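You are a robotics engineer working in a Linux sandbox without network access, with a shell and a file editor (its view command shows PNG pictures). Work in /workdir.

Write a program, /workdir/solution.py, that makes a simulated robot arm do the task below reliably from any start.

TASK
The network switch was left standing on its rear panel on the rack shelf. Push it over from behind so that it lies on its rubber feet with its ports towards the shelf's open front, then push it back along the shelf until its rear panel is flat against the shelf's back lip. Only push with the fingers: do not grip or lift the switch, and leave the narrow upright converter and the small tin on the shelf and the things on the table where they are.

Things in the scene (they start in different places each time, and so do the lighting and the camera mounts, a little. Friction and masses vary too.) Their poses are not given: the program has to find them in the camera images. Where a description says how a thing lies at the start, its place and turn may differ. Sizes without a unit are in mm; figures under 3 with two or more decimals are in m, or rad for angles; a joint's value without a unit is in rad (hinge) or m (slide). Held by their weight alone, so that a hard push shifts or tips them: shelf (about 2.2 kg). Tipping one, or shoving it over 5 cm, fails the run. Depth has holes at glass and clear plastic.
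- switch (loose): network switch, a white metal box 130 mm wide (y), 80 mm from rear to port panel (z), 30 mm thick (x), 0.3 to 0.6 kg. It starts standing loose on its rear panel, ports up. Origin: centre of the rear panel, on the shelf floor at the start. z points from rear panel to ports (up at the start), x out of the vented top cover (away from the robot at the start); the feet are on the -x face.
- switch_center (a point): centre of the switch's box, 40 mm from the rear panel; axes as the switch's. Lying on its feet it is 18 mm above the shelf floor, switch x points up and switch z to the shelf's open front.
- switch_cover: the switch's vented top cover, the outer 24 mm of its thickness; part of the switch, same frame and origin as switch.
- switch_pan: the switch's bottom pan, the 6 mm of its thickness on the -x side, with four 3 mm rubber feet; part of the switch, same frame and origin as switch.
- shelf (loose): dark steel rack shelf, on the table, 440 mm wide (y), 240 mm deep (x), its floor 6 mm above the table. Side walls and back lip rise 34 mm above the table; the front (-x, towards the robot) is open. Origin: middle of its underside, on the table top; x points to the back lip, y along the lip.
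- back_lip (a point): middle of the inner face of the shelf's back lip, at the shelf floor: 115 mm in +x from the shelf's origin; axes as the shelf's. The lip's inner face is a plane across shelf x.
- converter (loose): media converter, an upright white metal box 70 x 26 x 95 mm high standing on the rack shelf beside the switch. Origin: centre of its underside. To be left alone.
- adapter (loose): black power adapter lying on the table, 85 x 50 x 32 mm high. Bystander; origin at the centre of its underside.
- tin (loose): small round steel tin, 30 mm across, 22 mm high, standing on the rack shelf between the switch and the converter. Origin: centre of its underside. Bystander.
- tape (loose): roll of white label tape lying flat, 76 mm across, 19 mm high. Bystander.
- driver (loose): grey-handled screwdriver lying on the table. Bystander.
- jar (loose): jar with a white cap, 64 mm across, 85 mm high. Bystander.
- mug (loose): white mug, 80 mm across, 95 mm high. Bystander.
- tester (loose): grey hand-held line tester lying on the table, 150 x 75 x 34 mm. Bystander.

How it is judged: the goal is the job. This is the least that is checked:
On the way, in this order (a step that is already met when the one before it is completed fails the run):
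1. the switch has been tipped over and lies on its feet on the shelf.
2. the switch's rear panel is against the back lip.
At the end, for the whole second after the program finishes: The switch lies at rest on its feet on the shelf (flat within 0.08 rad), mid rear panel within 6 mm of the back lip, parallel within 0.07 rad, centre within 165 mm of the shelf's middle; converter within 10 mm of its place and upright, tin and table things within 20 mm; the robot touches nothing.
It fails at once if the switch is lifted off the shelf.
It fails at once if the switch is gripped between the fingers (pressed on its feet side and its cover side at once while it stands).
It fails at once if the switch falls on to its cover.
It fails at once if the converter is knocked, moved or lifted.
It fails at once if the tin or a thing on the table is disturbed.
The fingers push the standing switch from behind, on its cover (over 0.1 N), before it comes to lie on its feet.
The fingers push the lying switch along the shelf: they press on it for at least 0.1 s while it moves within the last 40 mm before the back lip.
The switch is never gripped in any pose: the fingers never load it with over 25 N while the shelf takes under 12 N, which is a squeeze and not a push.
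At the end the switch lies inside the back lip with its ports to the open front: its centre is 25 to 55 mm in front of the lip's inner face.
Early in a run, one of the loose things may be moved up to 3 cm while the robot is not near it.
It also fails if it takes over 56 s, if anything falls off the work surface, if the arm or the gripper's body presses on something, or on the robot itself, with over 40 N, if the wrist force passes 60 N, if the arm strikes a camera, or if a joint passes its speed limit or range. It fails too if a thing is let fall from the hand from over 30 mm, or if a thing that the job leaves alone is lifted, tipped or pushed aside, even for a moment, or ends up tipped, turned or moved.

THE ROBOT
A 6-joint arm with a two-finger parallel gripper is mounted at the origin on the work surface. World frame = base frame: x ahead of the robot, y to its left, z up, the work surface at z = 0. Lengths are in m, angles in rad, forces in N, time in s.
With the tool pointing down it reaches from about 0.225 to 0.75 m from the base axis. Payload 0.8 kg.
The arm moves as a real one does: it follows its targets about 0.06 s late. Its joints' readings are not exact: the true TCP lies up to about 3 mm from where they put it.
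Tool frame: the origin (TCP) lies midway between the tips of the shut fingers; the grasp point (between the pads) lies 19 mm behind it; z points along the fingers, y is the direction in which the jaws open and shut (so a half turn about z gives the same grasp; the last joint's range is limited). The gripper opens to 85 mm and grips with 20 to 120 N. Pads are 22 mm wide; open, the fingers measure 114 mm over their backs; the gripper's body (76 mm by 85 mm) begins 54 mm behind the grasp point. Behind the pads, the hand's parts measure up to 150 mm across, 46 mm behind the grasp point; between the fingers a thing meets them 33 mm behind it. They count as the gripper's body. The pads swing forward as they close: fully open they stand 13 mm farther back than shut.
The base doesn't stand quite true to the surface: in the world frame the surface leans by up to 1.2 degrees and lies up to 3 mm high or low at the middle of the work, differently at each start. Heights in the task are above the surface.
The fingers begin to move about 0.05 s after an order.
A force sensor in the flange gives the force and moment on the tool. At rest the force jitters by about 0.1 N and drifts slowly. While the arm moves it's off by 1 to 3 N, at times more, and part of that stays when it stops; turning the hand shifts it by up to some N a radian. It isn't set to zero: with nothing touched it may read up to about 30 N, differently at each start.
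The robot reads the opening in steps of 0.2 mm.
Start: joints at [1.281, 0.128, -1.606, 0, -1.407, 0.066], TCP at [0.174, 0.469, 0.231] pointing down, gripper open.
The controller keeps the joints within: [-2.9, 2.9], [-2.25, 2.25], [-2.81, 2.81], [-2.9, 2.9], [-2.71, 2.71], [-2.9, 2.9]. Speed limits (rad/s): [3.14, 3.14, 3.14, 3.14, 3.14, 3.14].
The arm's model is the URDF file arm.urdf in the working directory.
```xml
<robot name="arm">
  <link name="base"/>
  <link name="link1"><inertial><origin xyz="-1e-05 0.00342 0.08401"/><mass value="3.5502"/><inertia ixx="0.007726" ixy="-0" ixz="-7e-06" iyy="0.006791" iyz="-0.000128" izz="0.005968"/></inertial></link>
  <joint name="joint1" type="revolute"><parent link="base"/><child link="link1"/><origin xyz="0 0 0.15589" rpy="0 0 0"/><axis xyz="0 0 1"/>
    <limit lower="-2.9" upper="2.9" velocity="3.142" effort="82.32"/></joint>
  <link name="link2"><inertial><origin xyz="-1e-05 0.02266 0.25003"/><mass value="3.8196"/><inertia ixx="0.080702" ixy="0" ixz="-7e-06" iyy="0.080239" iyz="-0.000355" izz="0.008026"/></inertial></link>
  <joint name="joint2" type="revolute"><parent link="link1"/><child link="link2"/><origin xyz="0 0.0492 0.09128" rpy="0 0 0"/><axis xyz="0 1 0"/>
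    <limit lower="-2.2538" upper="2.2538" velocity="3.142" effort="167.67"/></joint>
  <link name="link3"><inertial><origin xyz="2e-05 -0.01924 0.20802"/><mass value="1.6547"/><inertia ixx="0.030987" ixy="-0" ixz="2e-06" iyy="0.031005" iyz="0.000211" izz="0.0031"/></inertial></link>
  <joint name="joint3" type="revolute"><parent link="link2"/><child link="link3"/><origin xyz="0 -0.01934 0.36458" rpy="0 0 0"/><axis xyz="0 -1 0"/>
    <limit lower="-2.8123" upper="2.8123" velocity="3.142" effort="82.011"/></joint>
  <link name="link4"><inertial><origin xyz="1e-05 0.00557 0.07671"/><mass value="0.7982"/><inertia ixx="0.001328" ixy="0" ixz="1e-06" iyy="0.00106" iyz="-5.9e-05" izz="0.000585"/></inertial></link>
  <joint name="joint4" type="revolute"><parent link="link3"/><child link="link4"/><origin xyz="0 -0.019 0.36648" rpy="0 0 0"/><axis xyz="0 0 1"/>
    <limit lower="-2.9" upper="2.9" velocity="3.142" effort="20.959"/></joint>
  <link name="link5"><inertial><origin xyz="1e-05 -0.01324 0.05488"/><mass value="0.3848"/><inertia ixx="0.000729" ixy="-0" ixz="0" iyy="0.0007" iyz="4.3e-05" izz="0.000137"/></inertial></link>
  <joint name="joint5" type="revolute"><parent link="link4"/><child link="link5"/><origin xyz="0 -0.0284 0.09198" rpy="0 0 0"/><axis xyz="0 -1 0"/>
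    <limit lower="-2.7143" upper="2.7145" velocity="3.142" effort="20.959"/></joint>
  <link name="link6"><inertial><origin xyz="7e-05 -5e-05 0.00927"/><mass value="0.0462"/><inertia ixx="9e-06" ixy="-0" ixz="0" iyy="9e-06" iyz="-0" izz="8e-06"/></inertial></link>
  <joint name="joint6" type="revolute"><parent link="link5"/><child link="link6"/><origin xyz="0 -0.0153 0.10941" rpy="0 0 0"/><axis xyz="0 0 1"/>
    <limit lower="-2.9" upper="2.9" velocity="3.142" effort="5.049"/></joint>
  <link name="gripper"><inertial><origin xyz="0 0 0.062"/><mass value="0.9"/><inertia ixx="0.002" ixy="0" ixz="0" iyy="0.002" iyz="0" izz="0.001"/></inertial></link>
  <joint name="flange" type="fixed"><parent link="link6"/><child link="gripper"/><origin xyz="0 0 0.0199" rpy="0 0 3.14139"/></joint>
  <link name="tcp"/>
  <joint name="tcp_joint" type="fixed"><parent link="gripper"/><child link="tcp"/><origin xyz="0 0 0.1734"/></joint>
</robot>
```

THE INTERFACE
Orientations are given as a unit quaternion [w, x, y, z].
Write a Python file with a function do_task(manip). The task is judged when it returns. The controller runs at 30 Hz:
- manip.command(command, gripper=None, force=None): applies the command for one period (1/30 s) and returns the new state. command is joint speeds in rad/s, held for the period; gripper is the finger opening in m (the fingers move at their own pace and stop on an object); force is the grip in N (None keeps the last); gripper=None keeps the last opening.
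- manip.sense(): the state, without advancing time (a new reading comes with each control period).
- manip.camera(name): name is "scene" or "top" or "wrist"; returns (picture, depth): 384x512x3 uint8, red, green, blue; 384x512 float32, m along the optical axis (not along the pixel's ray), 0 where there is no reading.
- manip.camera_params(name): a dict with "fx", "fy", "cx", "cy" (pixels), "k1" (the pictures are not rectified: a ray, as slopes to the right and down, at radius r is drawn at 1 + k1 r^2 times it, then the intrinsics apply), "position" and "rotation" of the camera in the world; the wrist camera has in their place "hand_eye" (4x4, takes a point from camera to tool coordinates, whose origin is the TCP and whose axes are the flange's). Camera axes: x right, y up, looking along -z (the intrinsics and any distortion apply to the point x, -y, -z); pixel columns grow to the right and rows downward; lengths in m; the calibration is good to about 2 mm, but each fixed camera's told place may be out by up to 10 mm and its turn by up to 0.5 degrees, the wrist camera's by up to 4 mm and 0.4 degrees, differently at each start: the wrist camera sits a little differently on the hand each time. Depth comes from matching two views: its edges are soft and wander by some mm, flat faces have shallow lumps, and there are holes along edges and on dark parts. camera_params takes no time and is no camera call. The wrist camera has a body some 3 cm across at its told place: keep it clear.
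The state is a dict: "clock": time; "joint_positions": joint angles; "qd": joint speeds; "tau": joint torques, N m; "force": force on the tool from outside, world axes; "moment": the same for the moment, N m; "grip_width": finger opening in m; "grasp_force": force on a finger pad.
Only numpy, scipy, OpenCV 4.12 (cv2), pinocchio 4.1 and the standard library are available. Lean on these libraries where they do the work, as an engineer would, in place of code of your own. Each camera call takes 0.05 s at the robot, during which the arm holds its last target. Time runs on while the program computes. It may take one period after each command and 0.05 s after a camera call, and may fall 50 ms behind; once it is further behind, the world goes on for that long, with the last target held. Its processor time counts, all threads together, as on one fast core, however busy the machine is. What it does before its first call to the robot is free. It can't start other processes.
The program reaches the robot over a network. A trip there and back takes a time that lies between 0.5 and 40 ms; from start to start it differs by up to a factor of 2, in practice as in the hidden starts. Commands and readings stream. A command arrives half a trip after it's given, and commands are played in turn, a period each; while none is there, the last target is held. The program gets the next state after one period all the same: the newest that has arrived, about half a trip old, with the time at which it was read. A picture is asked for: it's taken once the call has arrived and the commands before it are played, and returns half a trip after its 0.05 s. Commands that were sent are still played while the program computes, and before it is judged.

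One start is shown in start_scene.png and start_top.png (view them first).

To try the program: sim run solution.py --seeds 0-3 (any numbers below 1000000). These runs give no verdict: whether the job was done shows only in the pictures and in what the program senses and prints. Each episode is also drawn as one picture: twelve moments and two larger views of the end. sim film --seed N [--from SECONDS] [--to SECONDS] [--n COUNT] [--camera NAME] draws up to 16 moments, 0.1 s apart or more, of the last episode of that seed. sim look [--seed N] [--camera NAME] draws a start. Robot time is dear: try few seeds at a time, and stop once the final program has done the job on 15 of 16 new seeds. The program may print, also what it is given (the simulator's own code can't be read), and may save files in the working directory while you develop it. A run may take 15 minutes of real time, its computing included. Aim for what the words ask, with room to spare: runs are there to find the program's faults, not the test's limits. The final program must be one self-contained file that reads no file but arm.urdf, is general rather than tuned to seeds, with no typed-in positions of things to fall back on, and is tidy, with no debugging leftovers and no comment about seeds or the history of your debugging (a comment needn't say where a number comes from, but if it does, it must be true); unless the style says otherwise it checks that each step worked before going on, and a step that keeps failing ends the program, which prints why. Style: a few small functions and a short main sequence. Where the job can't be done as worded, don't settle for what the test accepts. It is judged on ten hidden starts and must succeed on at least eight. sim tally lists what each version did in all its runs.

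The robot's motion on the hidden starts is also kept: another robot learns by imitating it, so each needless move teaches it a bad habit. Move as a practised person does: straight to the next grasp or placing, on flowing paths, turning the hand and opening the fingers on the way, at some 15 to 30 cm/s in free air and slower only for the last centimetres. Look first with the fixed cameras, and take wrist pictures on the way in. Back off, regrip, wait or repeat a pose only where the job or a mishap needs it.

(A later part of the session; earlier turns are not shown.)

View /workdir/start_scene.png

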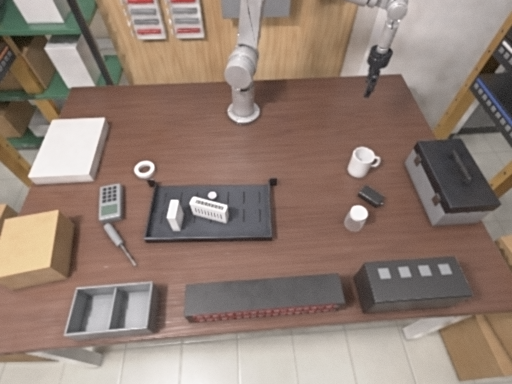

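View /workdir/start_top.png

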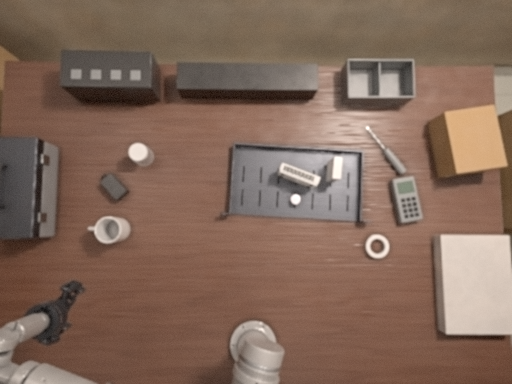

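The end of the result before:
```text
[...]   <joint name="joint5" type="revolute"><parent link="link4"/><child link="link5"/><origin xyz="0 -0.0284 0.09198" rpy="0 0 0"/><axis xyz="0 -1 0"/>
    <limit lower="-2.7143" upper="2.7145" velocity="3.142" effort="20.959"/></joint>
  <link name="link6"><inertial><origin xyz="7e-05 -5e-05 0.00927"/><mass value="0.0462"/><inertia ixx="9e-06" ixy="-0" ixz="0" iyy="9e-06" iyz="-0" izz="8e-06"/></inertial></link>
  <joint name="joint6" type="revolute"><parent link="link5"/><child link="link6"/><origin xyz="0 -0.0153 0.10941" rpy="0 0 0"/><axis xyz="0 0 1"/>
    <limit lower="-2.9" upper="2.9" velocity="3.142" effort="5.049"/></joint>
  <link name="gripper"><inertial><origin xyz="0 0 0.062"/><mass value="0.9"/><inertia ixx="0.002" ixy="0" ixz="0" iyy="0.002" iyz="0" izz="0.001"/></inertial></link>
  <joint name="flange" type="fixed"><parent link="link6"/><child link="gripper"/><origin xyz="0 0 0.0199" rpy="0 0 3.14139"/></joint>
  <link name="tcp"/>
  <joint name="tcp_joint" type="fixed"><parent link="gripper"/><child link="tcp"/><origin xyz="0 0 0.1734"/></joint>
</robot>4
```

```bash
cd /workdir; mkdir -p data; cat > cap.py <<'E'
import numpy as np, pickle, time, os
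def do_task(m):
    d={'s':m.sense()}
    for c in ['scene','top','wrist']:
        d[c]=m.camera(c); d[c+'_p']=m.camera_params(c)
    d['top2']=m.camera('top')
    n='data/cap_%.5f.pkl'%d['top_p']['position'][0]
    pickle.dump(d,open(n,'wb')); print(n, m.sense()['clock'])
    print(d['s'],d['scene_p'],d['top_p'],d['wrist_p'])
E
time sim run cap.py --seeds 0-7 > cap.log; head -c 5000 cap.log; grep data/ cap.log; ls data pics; sim tally
```

```text
seed 0: ran (1.6 s)
  peaks (forces smoothed over 0.04 s; joint_speed as a share of its limit): {'wrist_N': 0.01, 'joint_speed': 0.0}
  printed:
    data/cap_0.36271.pkl 0.2917
    {'clock': 0.0, 'joint_positions': array([ 1.28068534e+00,  1.28614161e-01, -1.60727726e+00,  1.48339311e-04,
           -1.40698457e+00,  6.58559230e-02]), 'qd': array([ 0.00059079, -0.00017194, -0.00112995, -0.00042855, -0.00036639,
            0.00032581]), 'tau': array([-1.21892720e-02, -1.57561225e+01,  1.26700628e+01, -5.47764595e-01,
           -3.59869473e-02,  1.03445166e-02]), 'force': array([  3.87340839,   7.03650561, -11.76010805]), 'moment': array([ 0.17538847, -0.22569286, -0.07648235]), 'grasp_force': 0.0, 'grip_width': 0.085478} {'fx': 310.57862996522243, 'fy': 310.57862996522243, 'cx': 259.5201065164118, 'cy': 188.48220075282353, 'k1': 0.020026362350601724, 'position': array([ 1.11405815, -0.02197771,  1.01495044]), 'rotation': array([0.69801235, 0.21401788, 0.18811414, 0.65695372])} {'fx': 358.6466042781998, 'fy': 358.6466042781998, 'cx': 247.5105830725566, 'cy': 194.60253890757144, 'k1': 0.03344876133576857, 'position': array([0.36270869, 0.0105233 , 1.21424171]), 'rotation': array([-0.70182225, -0.04855515,  0.04228653,  0.70943623])} {'fx': 388.9911520218436, 'fy': 388.9911520218436, 'cx': 257.41744968067826, 'cy': 190.367223744651, 'k1': -0.10038888107965326, 'hand_eye': array([[ 6.87571830e-04,  9.50862879e-01,  3.09611550e-01,
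             8.02445542e-02],
           [ 9.99999693e-01, -7.70188032e-04,  1.44605689e-04,
            -1.88422690e-02],
           [ 3.75959292e-04,  3.09611355e-01, -9.50863117e-01,
            -1.42479489e-01],
           [ 0.00000000e+00,  0.00000000e+00,  0.00000000e+00,
             1.00000000e+00]])}
seed 1: ran (1.57 s)
  peaks (forces smoothed over 0.04 s; joint_speed as a share of its limit): {'wrist_N': 0.01, 'joint_speed': 0.0}
  printed:
    data/cap_0.36023.pkl 0.2667
    {'clock': 0.0, 'joint_positions': array([ 1.28072090e+00,  1.28239274e-01, -1.60642196e+00,  1.37994107e-04,
           -1.40698824e+00,  6.59100870e-02]), 'qd': array([-2.58623078e-04,  5.54174795e-05, -9.90595423e-04,  1.70936534e-04,
            2.05531913e-03,  8.59048950e-04]), 'tau': array([ -0.24129494, -17.64766111,  13.92817869,  -0.56928267,
             0.02623284,   0.02403143]), 'force': array([ 0.93508081, -6.99913668, -3.04035519]), 'moment': array([-0.06948538,  0.03010536, -0.07869455]), 'grasp_force': 0.0, 'grip_width': 0.085478} {'fx': 310.57862996522243, 'fy': 310.57862996522243, 'cx': 259.5201065164118, 'cy': 188.48220075282353, 'k1': 0.020026362350601724, 'position': array([ 1.13420477, -0.02986392,  0.96041873]), 'rotation': array([0.71055088, 0.22499715, 0.19785387, 0.63666912])} {'fx': 358.6466042781998, 'fy': 358.6466042781998, 'cx': 247.5105830725566, 'cy': 194.60253890757144, 'k1': 0.03344876133576857, 'position': array([0.3602259 , 0.03747268, 1.23195615]), 'rotation': array([-0.69861561, -0.04422732,  0.04173213,  0.71290855])} {'fx': 388.9911520218436, 'fy': 388.9911520218436, 'cx': 257.41744968067826, 'cy': 190.367223744651, 'k1': -0.10038888107965326, 'hand_eye': array([[ 6.87571830e-04,  9.50862879e-01,  3.09611550e-01,
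             8.02444961e-02],
           [ 9.99999693e-01, -7.70188032e-04,  1.44605689e-04,
            -1.88424766e-02],
           [ 3.75959292e-04,  3.09611355e-01, -9.50863117e-01,
            -1.42478234e-01],
           [ 0.00000000e+00,  0.00000000e+00,  0.00000000e+00,
             1.00000000e+00]])}
seed 2: ran (1.59 s)
  peaks (forces smoothed over 0.04 s; joint_speed as a share of its limit): {'wrist_N': 0.02, 'joint_speed': 0.0}
  printed:
    data/cap_0.35041.pkl 0.2833
    {'clock': 0.0, 'joint_positions': array([ 1.28072945e+00,  1.28237562e-01, -1.60729083e+00,  1.44105085e-04,
           -1.40699908e+00,  6.59267634e-02]), 'qd': array([-4.90454888e-04, -7.09617299e-04,  9.12011385e-04, -6.47382136e-05,
           -8.80125960e-05, -1.39254376e-03]), 'tau': array([  0.04487206, -18.04920298,  12.65452332,  -0.54221673,
            -0.03866561,  -0.01854051]), 'force': array([ -0.29325406,  -2.42782785, -10.16965791]), 'moment': array([ 0.08582833,  0.13967778, -0.03474645]), 'grasp_force': 0.0, 'grip_width': 0.085478} {'fx': 310.57862996522243, 'fy': 310.57862996522243, 'cx': 259.5201065164118, 'cy': 188.48220075282353, 'k1': 0.020026362350601724, 'position': array([ 1.12821565, -0.0151087 ,  0.99587839]), 'rotation': array([0.6963855 , 0.2091003 , 0.19336461, 0.658737  ])} {'fx': 358.6466042781998, 'fy': 358.6466042781998, 'cx': 247.5105830725566, 'cy': 194.60253890757144, 'k1': 0.03344876133576857, 'position': array([0.35041399, 0.03397555, 1.23836697]), 'rotation': array([ 0.71052129,  0.04533735, -0.05280961, -0.70022508])} {'fx': 388.9911520218436, 'fy': 388.9911520218436, 'cx': 257.41744968067826, 'cy': 190.367223744651, 'k1': -0.10038888107965326, 'hand_eye': array([[ 6.87571830e-04,  9.50862879e-01,  3.09611550e-01,
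               data/cap_0.36271.pkl 0.2917
    data/cap_0.36023.pkl 0.2667
    data/cap_0.35041.pkl 0.2833
    data/cap_0.34279.pkl 0.2667
    data/cap_0.35621.pkl 0.3083
    data/cap_0.35232.pkl 0.2667
    data/cap_0.39476.pkl 0.3083
    data/cap_0.32425.pkl 0.3
data:
cap_0.32425.pkl
cap_0.34279.pkl
cap_0.35041.pkl
cap_0.35232.pkl
cap_0.35621.pkl
cap_0.36023.pkl
cap_0.36271.pkl
cap_0.39476.pkl

pics:
version 1, cap.py: 8 runs, on seeds 0-7; peak wrist force 0 N, highest fall 0 mm, largest shift of a thing to be left alone 0 mm
The program as it stands hasn't run.

real	0m7.630s
user	0m0.027s
sys	0m0.014s
```

```bash
cd /workdir; i=0; for f in $(grep -o 'data/cap_[0-9.]*pkl' cap.log); do mv $f data/s$i.pkl; i=$((i+1)); done
cat > viz.py <<'E'
import numpy as np,pickle,cv2
from scipy.spatial.transform import Rotation as Ro
def cloud(dep,p,T=None):
    v,u=np.mgrid[:384,:512]
    xd=(u-p['cx'])/p['fx'];yd=(v-p['cy'])/p['fy'];x,y=xd,yd
    for _ in range(6):
        s=1+p['k1']*(x*x+y*y);x,y=xd/s,yd/s
    P=np.stack([x*dep,-y*dep,-dep],-1)
    R=Ro.from_quat(p['rotation'],scalar_first=True).as_matrix()
    return P@R.T+p['position']
if __name__=='__main__':
  for cam,(u0,v0) in (('top',(160,110)),('scene',(120,150))):
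    rows=[]
    for i in range(8):
        d=pickle.load(open(f'data/s{i}.pkl','rb'))
        im,dep=d[cam];P=cloud(dep,d[cam+'_p'])
        h=cv2.applyColorMap(np.clip((P[...,2]+.02)/.13*255,0,255).astype('u1'),cv2.COLORMAP_JET);h[dep==0]=0
        rows.append(cv2.resize(np.hstack([im[v0:v0+130,u0:u0+230,::-1],h[v0:v0+130,u0:u0+230]]),None,fx=2.2,fy=2.2,interpolation=cv2.INTER_CUBIC))
    cv2.imwrite(f'pics/{cam}.png',np.hstack([np.vstack(rows[:4]),np.vstack(rows[4:])]))
E
python3 viz.py; sim look --seed 1; ls pics
```

View /workdir/pics/top.png

View /workdir/pics/scene.png

```text
picture: /workdir/pics/look_1.png
look_1.png
scene.png
top.png
```

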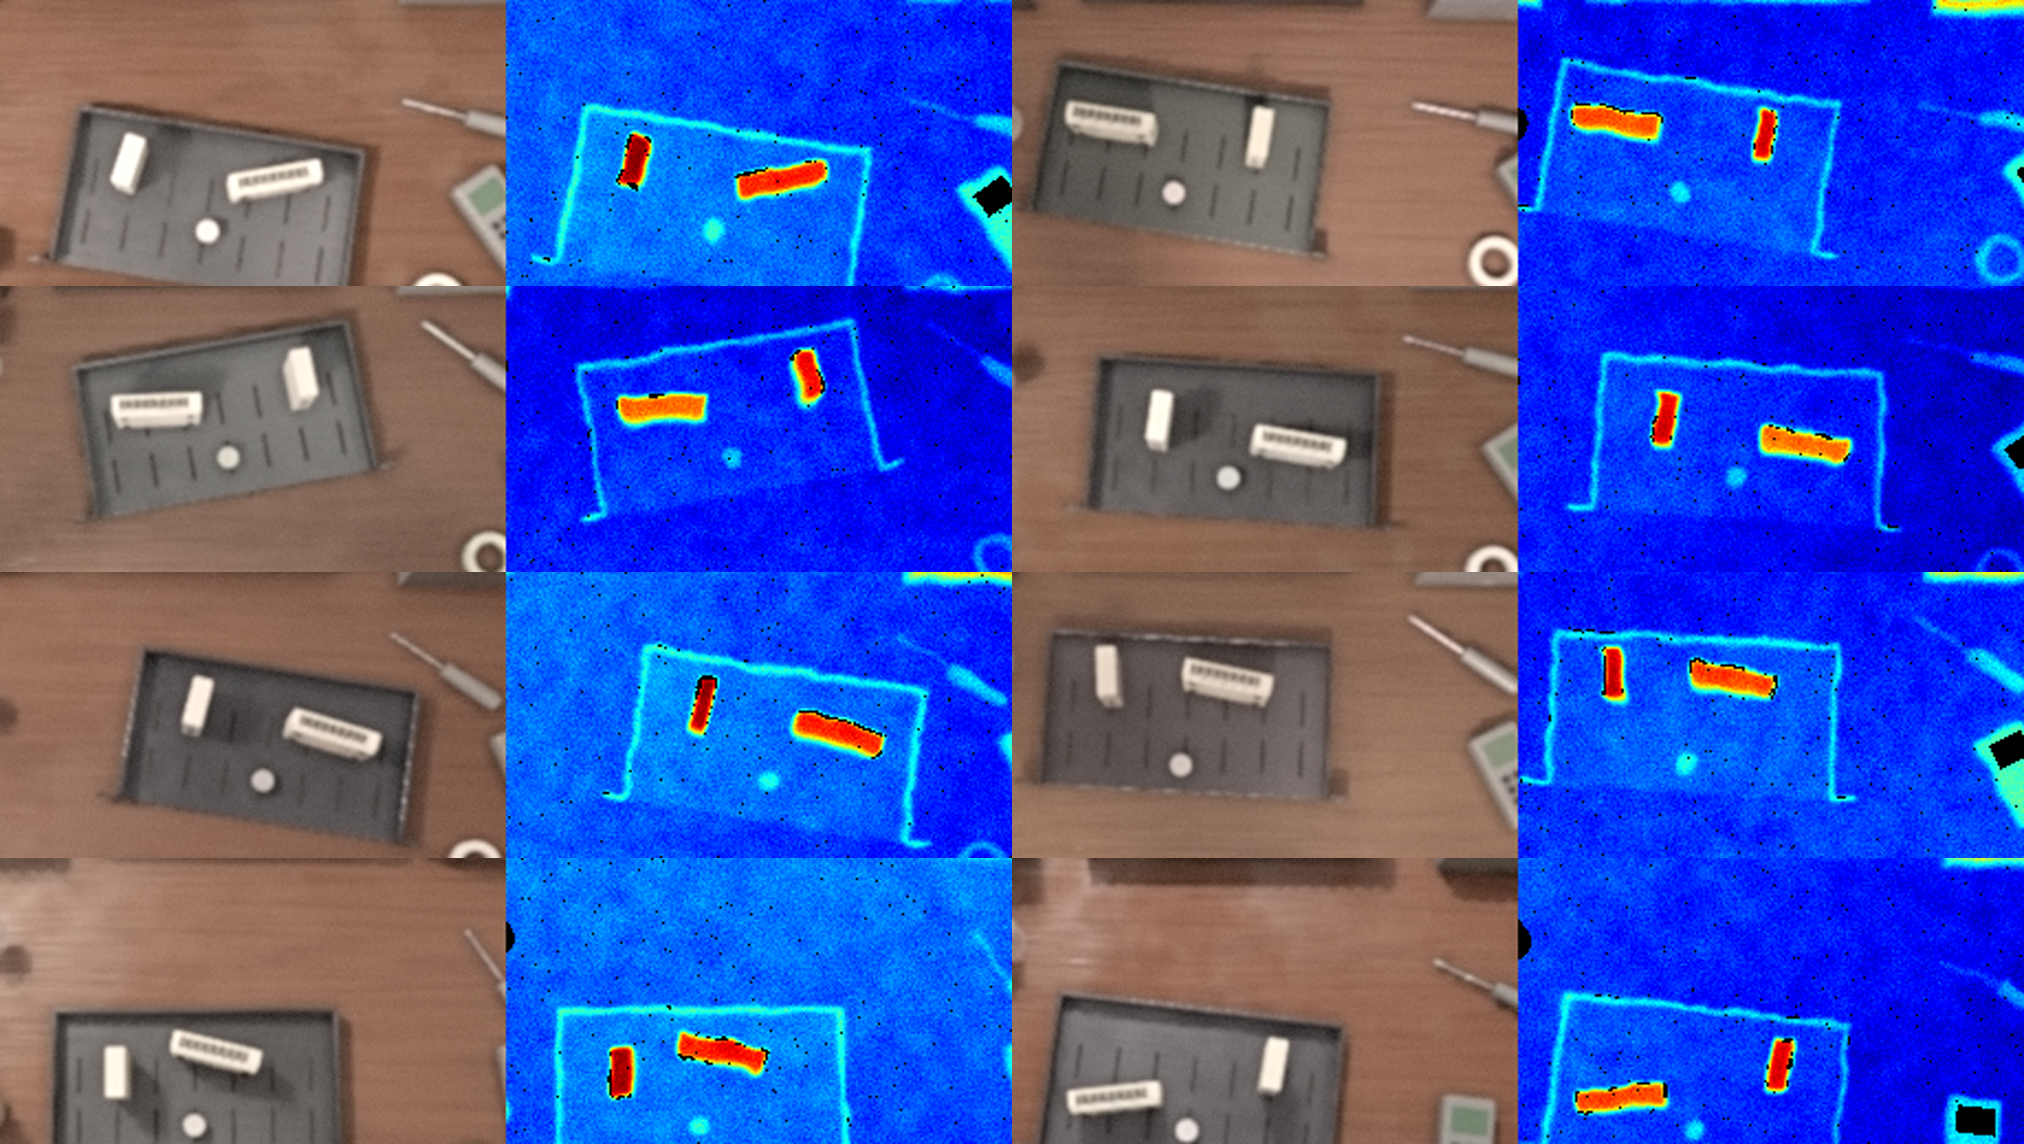

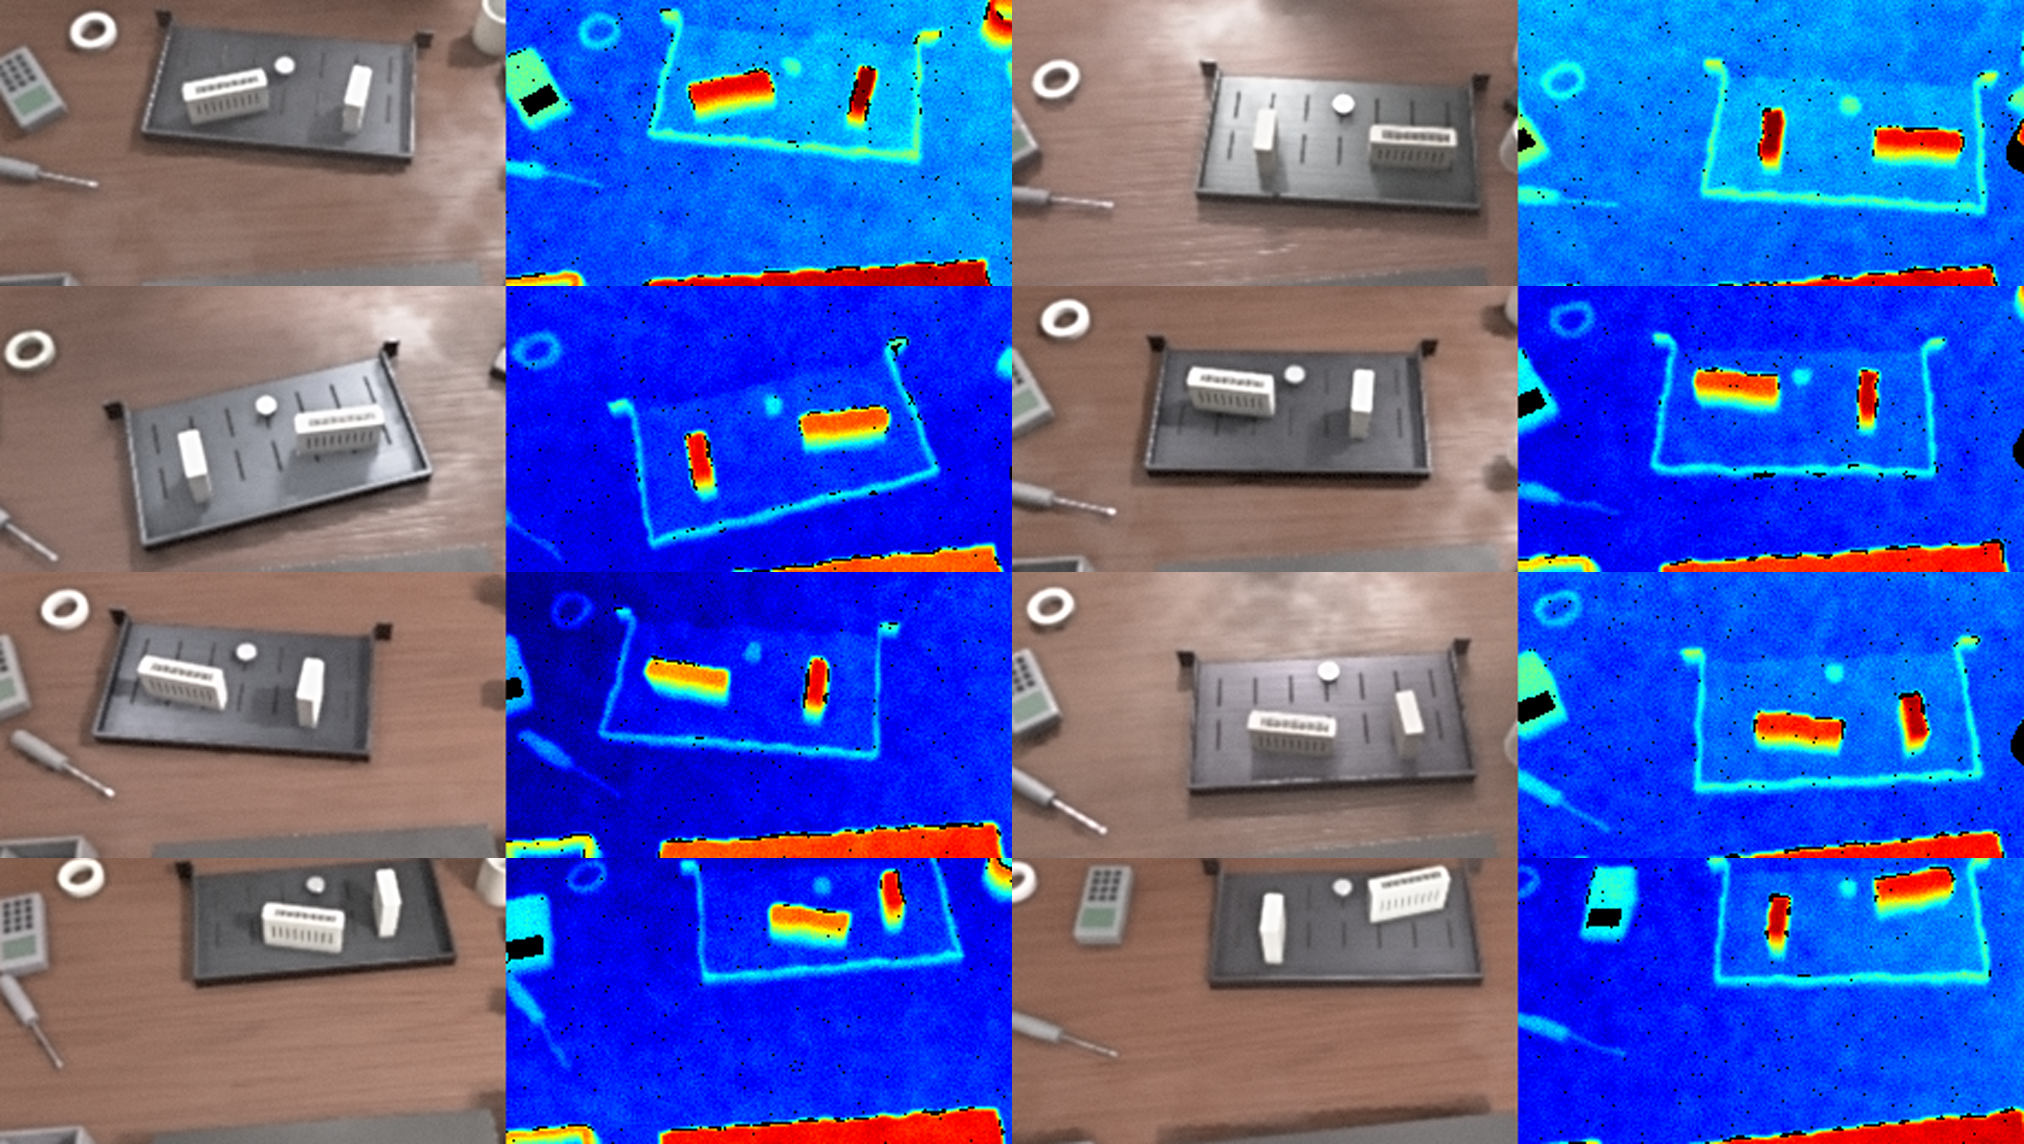

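```bash
cd /workdir; for s in $(seq 8 47); do sim look --seed $s --camera top >/dev/null; done; ls pics | head -50; python3 -c "
import cv2,glob,numpy as np
print(cv2.imread('pics/look_1.png').shape)
a=cv2.imread('start_top.png')[120:240,210:380];b=cv2.imread('start_scene.png')[150:270,125:295]
cv2.imwrite('pics/z.png',cv2.resize(np.hstack([a,b]),None,fx=5,fy=5,interpolation=cv2.INTER_CUBIC))
print([cv2.imread(f).shape for f in glob.glob('pics/look*8*')])"
```

View /workdir/pics/z.png

View /workdir/pics/look_1.png

```text
look_1.png
look_10.png
look_11.png
look_12.png
look_13.png
look_14.png
look_15.png
look_16.png
look_17.png
look_18.png
look_19.png
look_2.png
look_20.png
look_21.png
look_22.png
look_23.png
look_24.png
look_25.png
look_26.png
look_27.png
look_28.png
look_29.png
look_3.png
look_30.png
look_31.png
look_32.png
look_33.png
look_34.png
look_35.png
look_36.png
look_37.png
look_38.png
look_39.png
look_4.png
look_40.png
look_41.png
look_5.png
look_6.png
look_7.png
look_8.png
look_9.png
scene.png
top.png
(384, 512, 3)
[(384, 512, 3), (384, 512, 3), (384, 512, 3), (384, 512, 3)]
```

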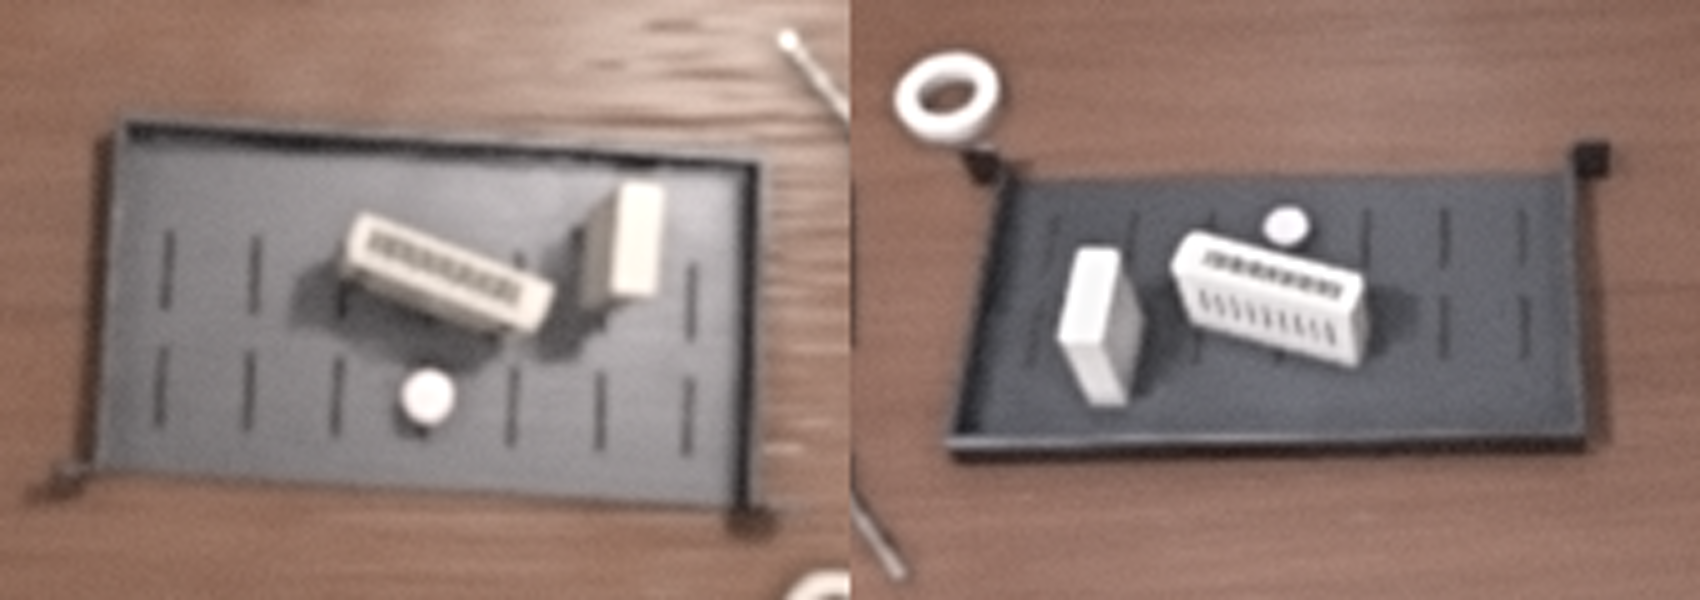

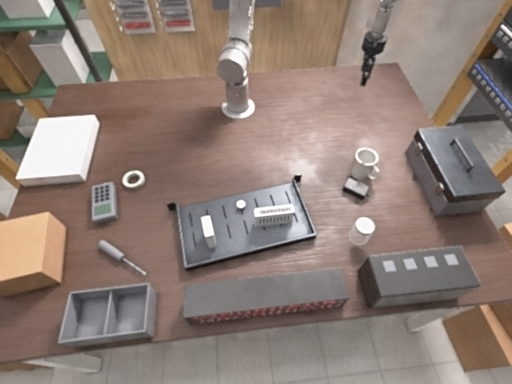

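```bash
cd /workdir; python3 -c "
import cv2,numpy as np
t=[]
for i in range(2,42):
    a=cv2.resize(cv2.imread(f'pics/look_{i}.png')[110:280,140:380],None,fx=1.65,fy=1.65,interpolation=cv2.INTER_CUBIC)
    cv2.putText(a,str(i+6),(5,22),0,.8,(0,255,255),2);t.append(a)
for k in (0,1):
    cv2.imwrite(f'pics/sheet{k}.png',np.vstack([np.hstack(t[20*k+5*r:20*k+5*r+5]) for r in range(4)]))
"
```

View /workdir/pics/sheet0.png

View /workdir/pics/sheet1.png

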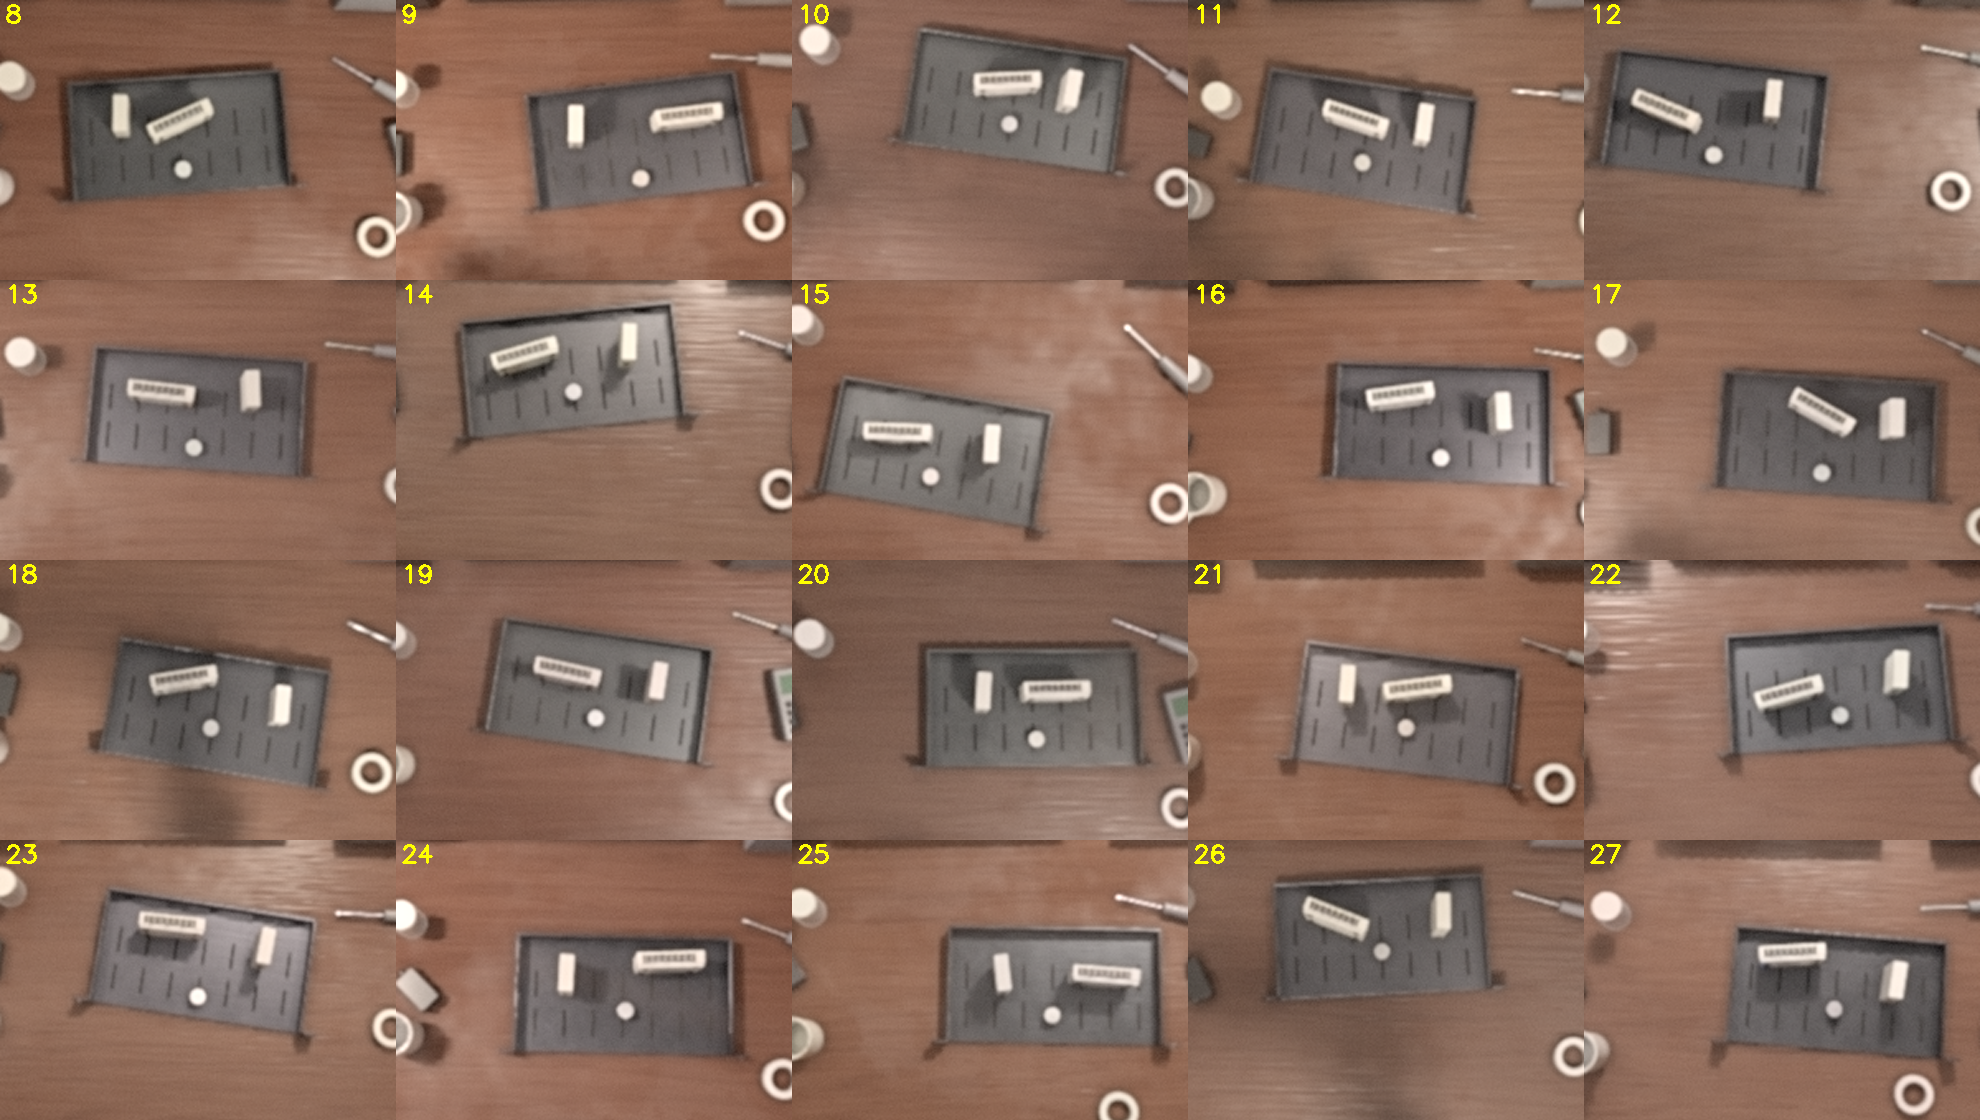

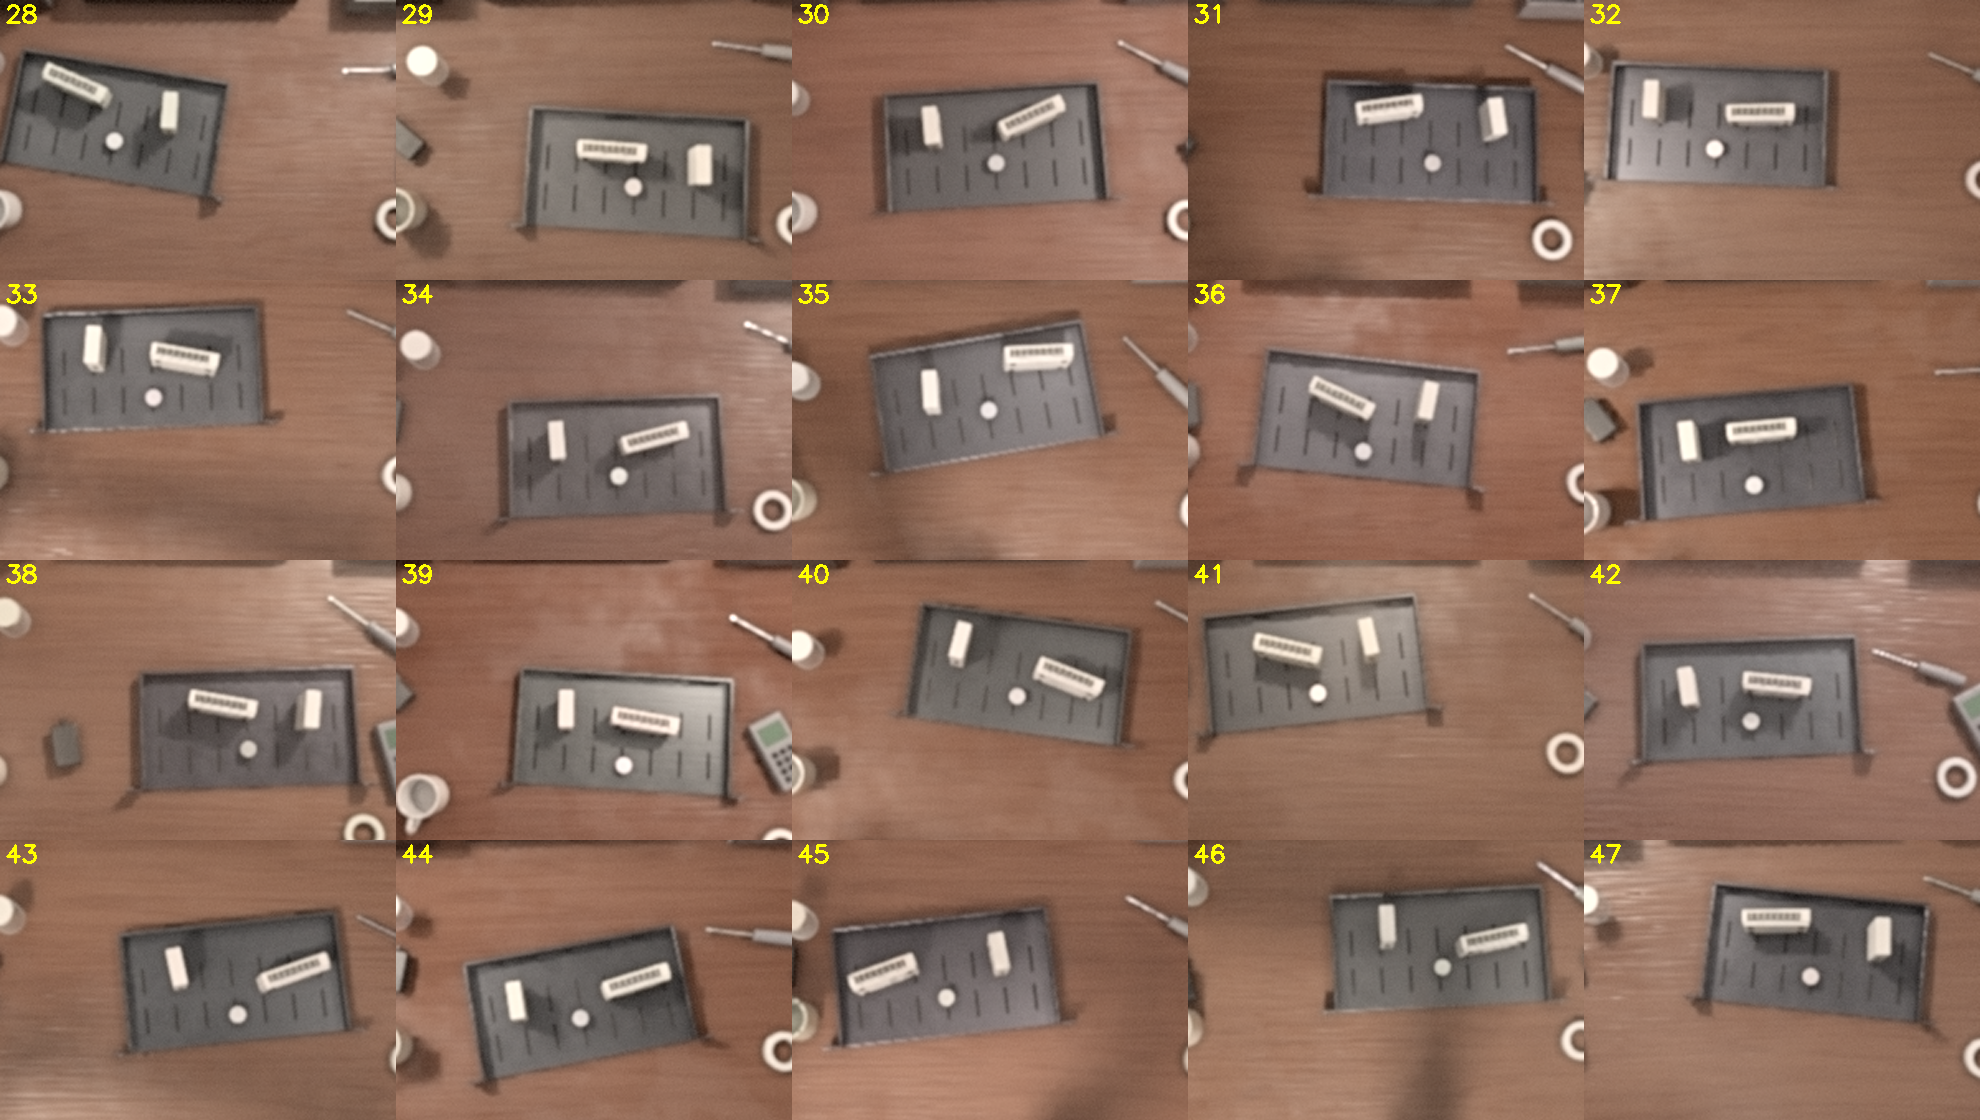

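```bash
cd /workdir; cat > probe.py <<'E'
import numpy as np, pickle, pinocchio as pin
from scipy.spatial.transform import Rotation as Ro
M=pin.buildModelFromUrdf('arm.urdf');D=M.createData();F=M.getFrameId('tcp')
def fk(q):
    pin.framesForwardKinematics(M,D,q);return D.oMf[F].copy()
def ik(q,p,R):
    for _ in range(4):
        T=fk(q);e=np.r_[p-T.translation,pin.log3(R@T.rotation.T)]
        q=q+np.linalg.solve(pin.computeFrameJacobian(M,D,q,F,pin.LOCAL_WORLD_ALIGNED),e)
    return q
def do_task(m):
    q=m.sense()['joint_positions'].copy();T=fk(q);print(T)
    cur=np.r_[T.translation,np.arctan2(T.rotation[1,0],T.rotation[0,0])];print(cur)
    yaw=0 if abs(cur[3])<1.57 else np.sign(cur[3])*np.pi
    out=[]
    def snap():
        d={'s':m.sense(),'q':q}
        for c in ['wrist','scene','top']:
            d[c]=m.camera(c); d[c+'_p']=m.camera_params(c)
        d['s2']=m.sense();out.append(d)
        print(np.round((fk(d['s2']['joint_positions']).translation-fk(q).translation)*1e3,2),d['s2']['force'],d['s2']['grip_width'])
    snap()
    for g,n in (([.5,0,.21,yaw],80),([.5,0,.16,yaw],20),([.5,0,.125,yaw],20)):
        g=np.array(g)
        for k in range(1,n+1):
            s=k/n;x=cur+(g-cur)*s*s*(3-2*s)
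            qn=ik(q,x[:3],Ro.from_euler('xz',[np.pi,x[3]]).as_matrix());m.command((qn-q)*30,gripper=0.);q=qn
        cur=g
        for _ in range(4):m.command(np.zeros(6))
        snap()
    print(q)
    pickle.dump(out,open('data/probe_%.5f.pkl'%out[0]['top_p']['position'][0],'wb'))
E
sim run probe.py --seeds 8; mv data/probe_*.pkl data/p8.pkl;sim run probe.py --seeds 10; mv data/probe_*.pkl data/p10.pkl
cat > v2.py <<'E'
import pickle,numpy as np,cv2
rows=[]
for s in (8,10):
    o=pickle.load(open(f'data/p{s}.pkl','rb'))
    rows.append(np.hstack([d['wrist'][0][...,::-1] for d in o]))
    r=[]
    for d in o:
        dep=d['wrist'][1];h=cv2.applyColorMap(np.clip((dep-.1)/.3*255,0,255).astype('u1'),cv2.COLORMAP_JET);h[dep==0]=0;r.append(h);print(dep[dep>0].min())
    rows.append(np.hstack(r))
cv2.imwrite('pics/w.png',np.vstack(rows))
E
python3 v2.py
```

View /workdir/pics/w.png

```text
seed 8: ran (6.58 s)
  peaks (forces smoothed over 0.04 s; joint_speed as a share of its limit): {'wrist_N': 0.65, 'joint_speed': 0.25}
  printed:
      R =
        0.348375     0.937355 -0.000169565
        0.937355    -0.348375 -1.26589e-05
    -7.09383e-05 -0.000154533           -1
      p = 0.174129 0.468694  0.23124
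    
    [0.17412892 0.46869397 0.23123953 1.2149593 ]
    [-0.   -0.    0.02] [-0.2567318   0.17866064  5.9000266 ] 0.085478
    [-0.05 -0.27 -0.03] [-3.34956637  9.0172533   5.79018061] 0.0
    [-0.37 -0.11 -0.72] [-3.15377963  9.35320024  6.38758722] 0.0
    [-0.21 -0.13 -0.46] [-3.57493506  9.33326046  6.76395218] 0.0
    [ 6.57273143e-02  2.08972626e-01 -1.75608943e+00 -1.28444854e-16
     -1.17653060e+00  6.59299679e-02]
seed 8 drawn, picture: /workdir/pics/film_9_8.png
1 run
seed 10: ran (6.54 s)
  peaks (forces smoothed over 0.04 s; joint_speed as a share of its limit): {'wrist_N': 0.66, 'joint_speed': 0.25}
  printed:
      R =
        0.348326     0.937373 -0.000176374
        0.937373    -0.348326 -1.06602e-05
    -7.14282e-05 -0.000161615           -1
      p = 0.174127 0.468707  0.23124
    
    [0.17412722 0.46870707 0.23123988 1.21501155]
    [-0.02 -0.    0.01] [ 2.62079641 12.30886081  7.08473883] 0.085478
    [-0.08 -0.3  -0.04] [ 4.72491648 14.88244537  7.36129508] 0.0
    [-0.38 -0.09 -0.71] [ 5.10786264 14.83164647  7.45834789] 0.0
    [-0.24 -0.07 -0.46] [ 4.83801696 14.81425933  7.26583089] 0.0
    [ 6.57273143e-02  2.08972626e-01 -1.75608943e+00 -1.28413218e-16
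     -1.17653060e+00  6.59299679e-02]
seed 10 drawn, picture: /workdir/pics/film_10_10.png
1 run
0.07579965
0.07796673
0.07785836
0.07705612
0.07767257
0.07947903
0.079071835
0.0789861
```

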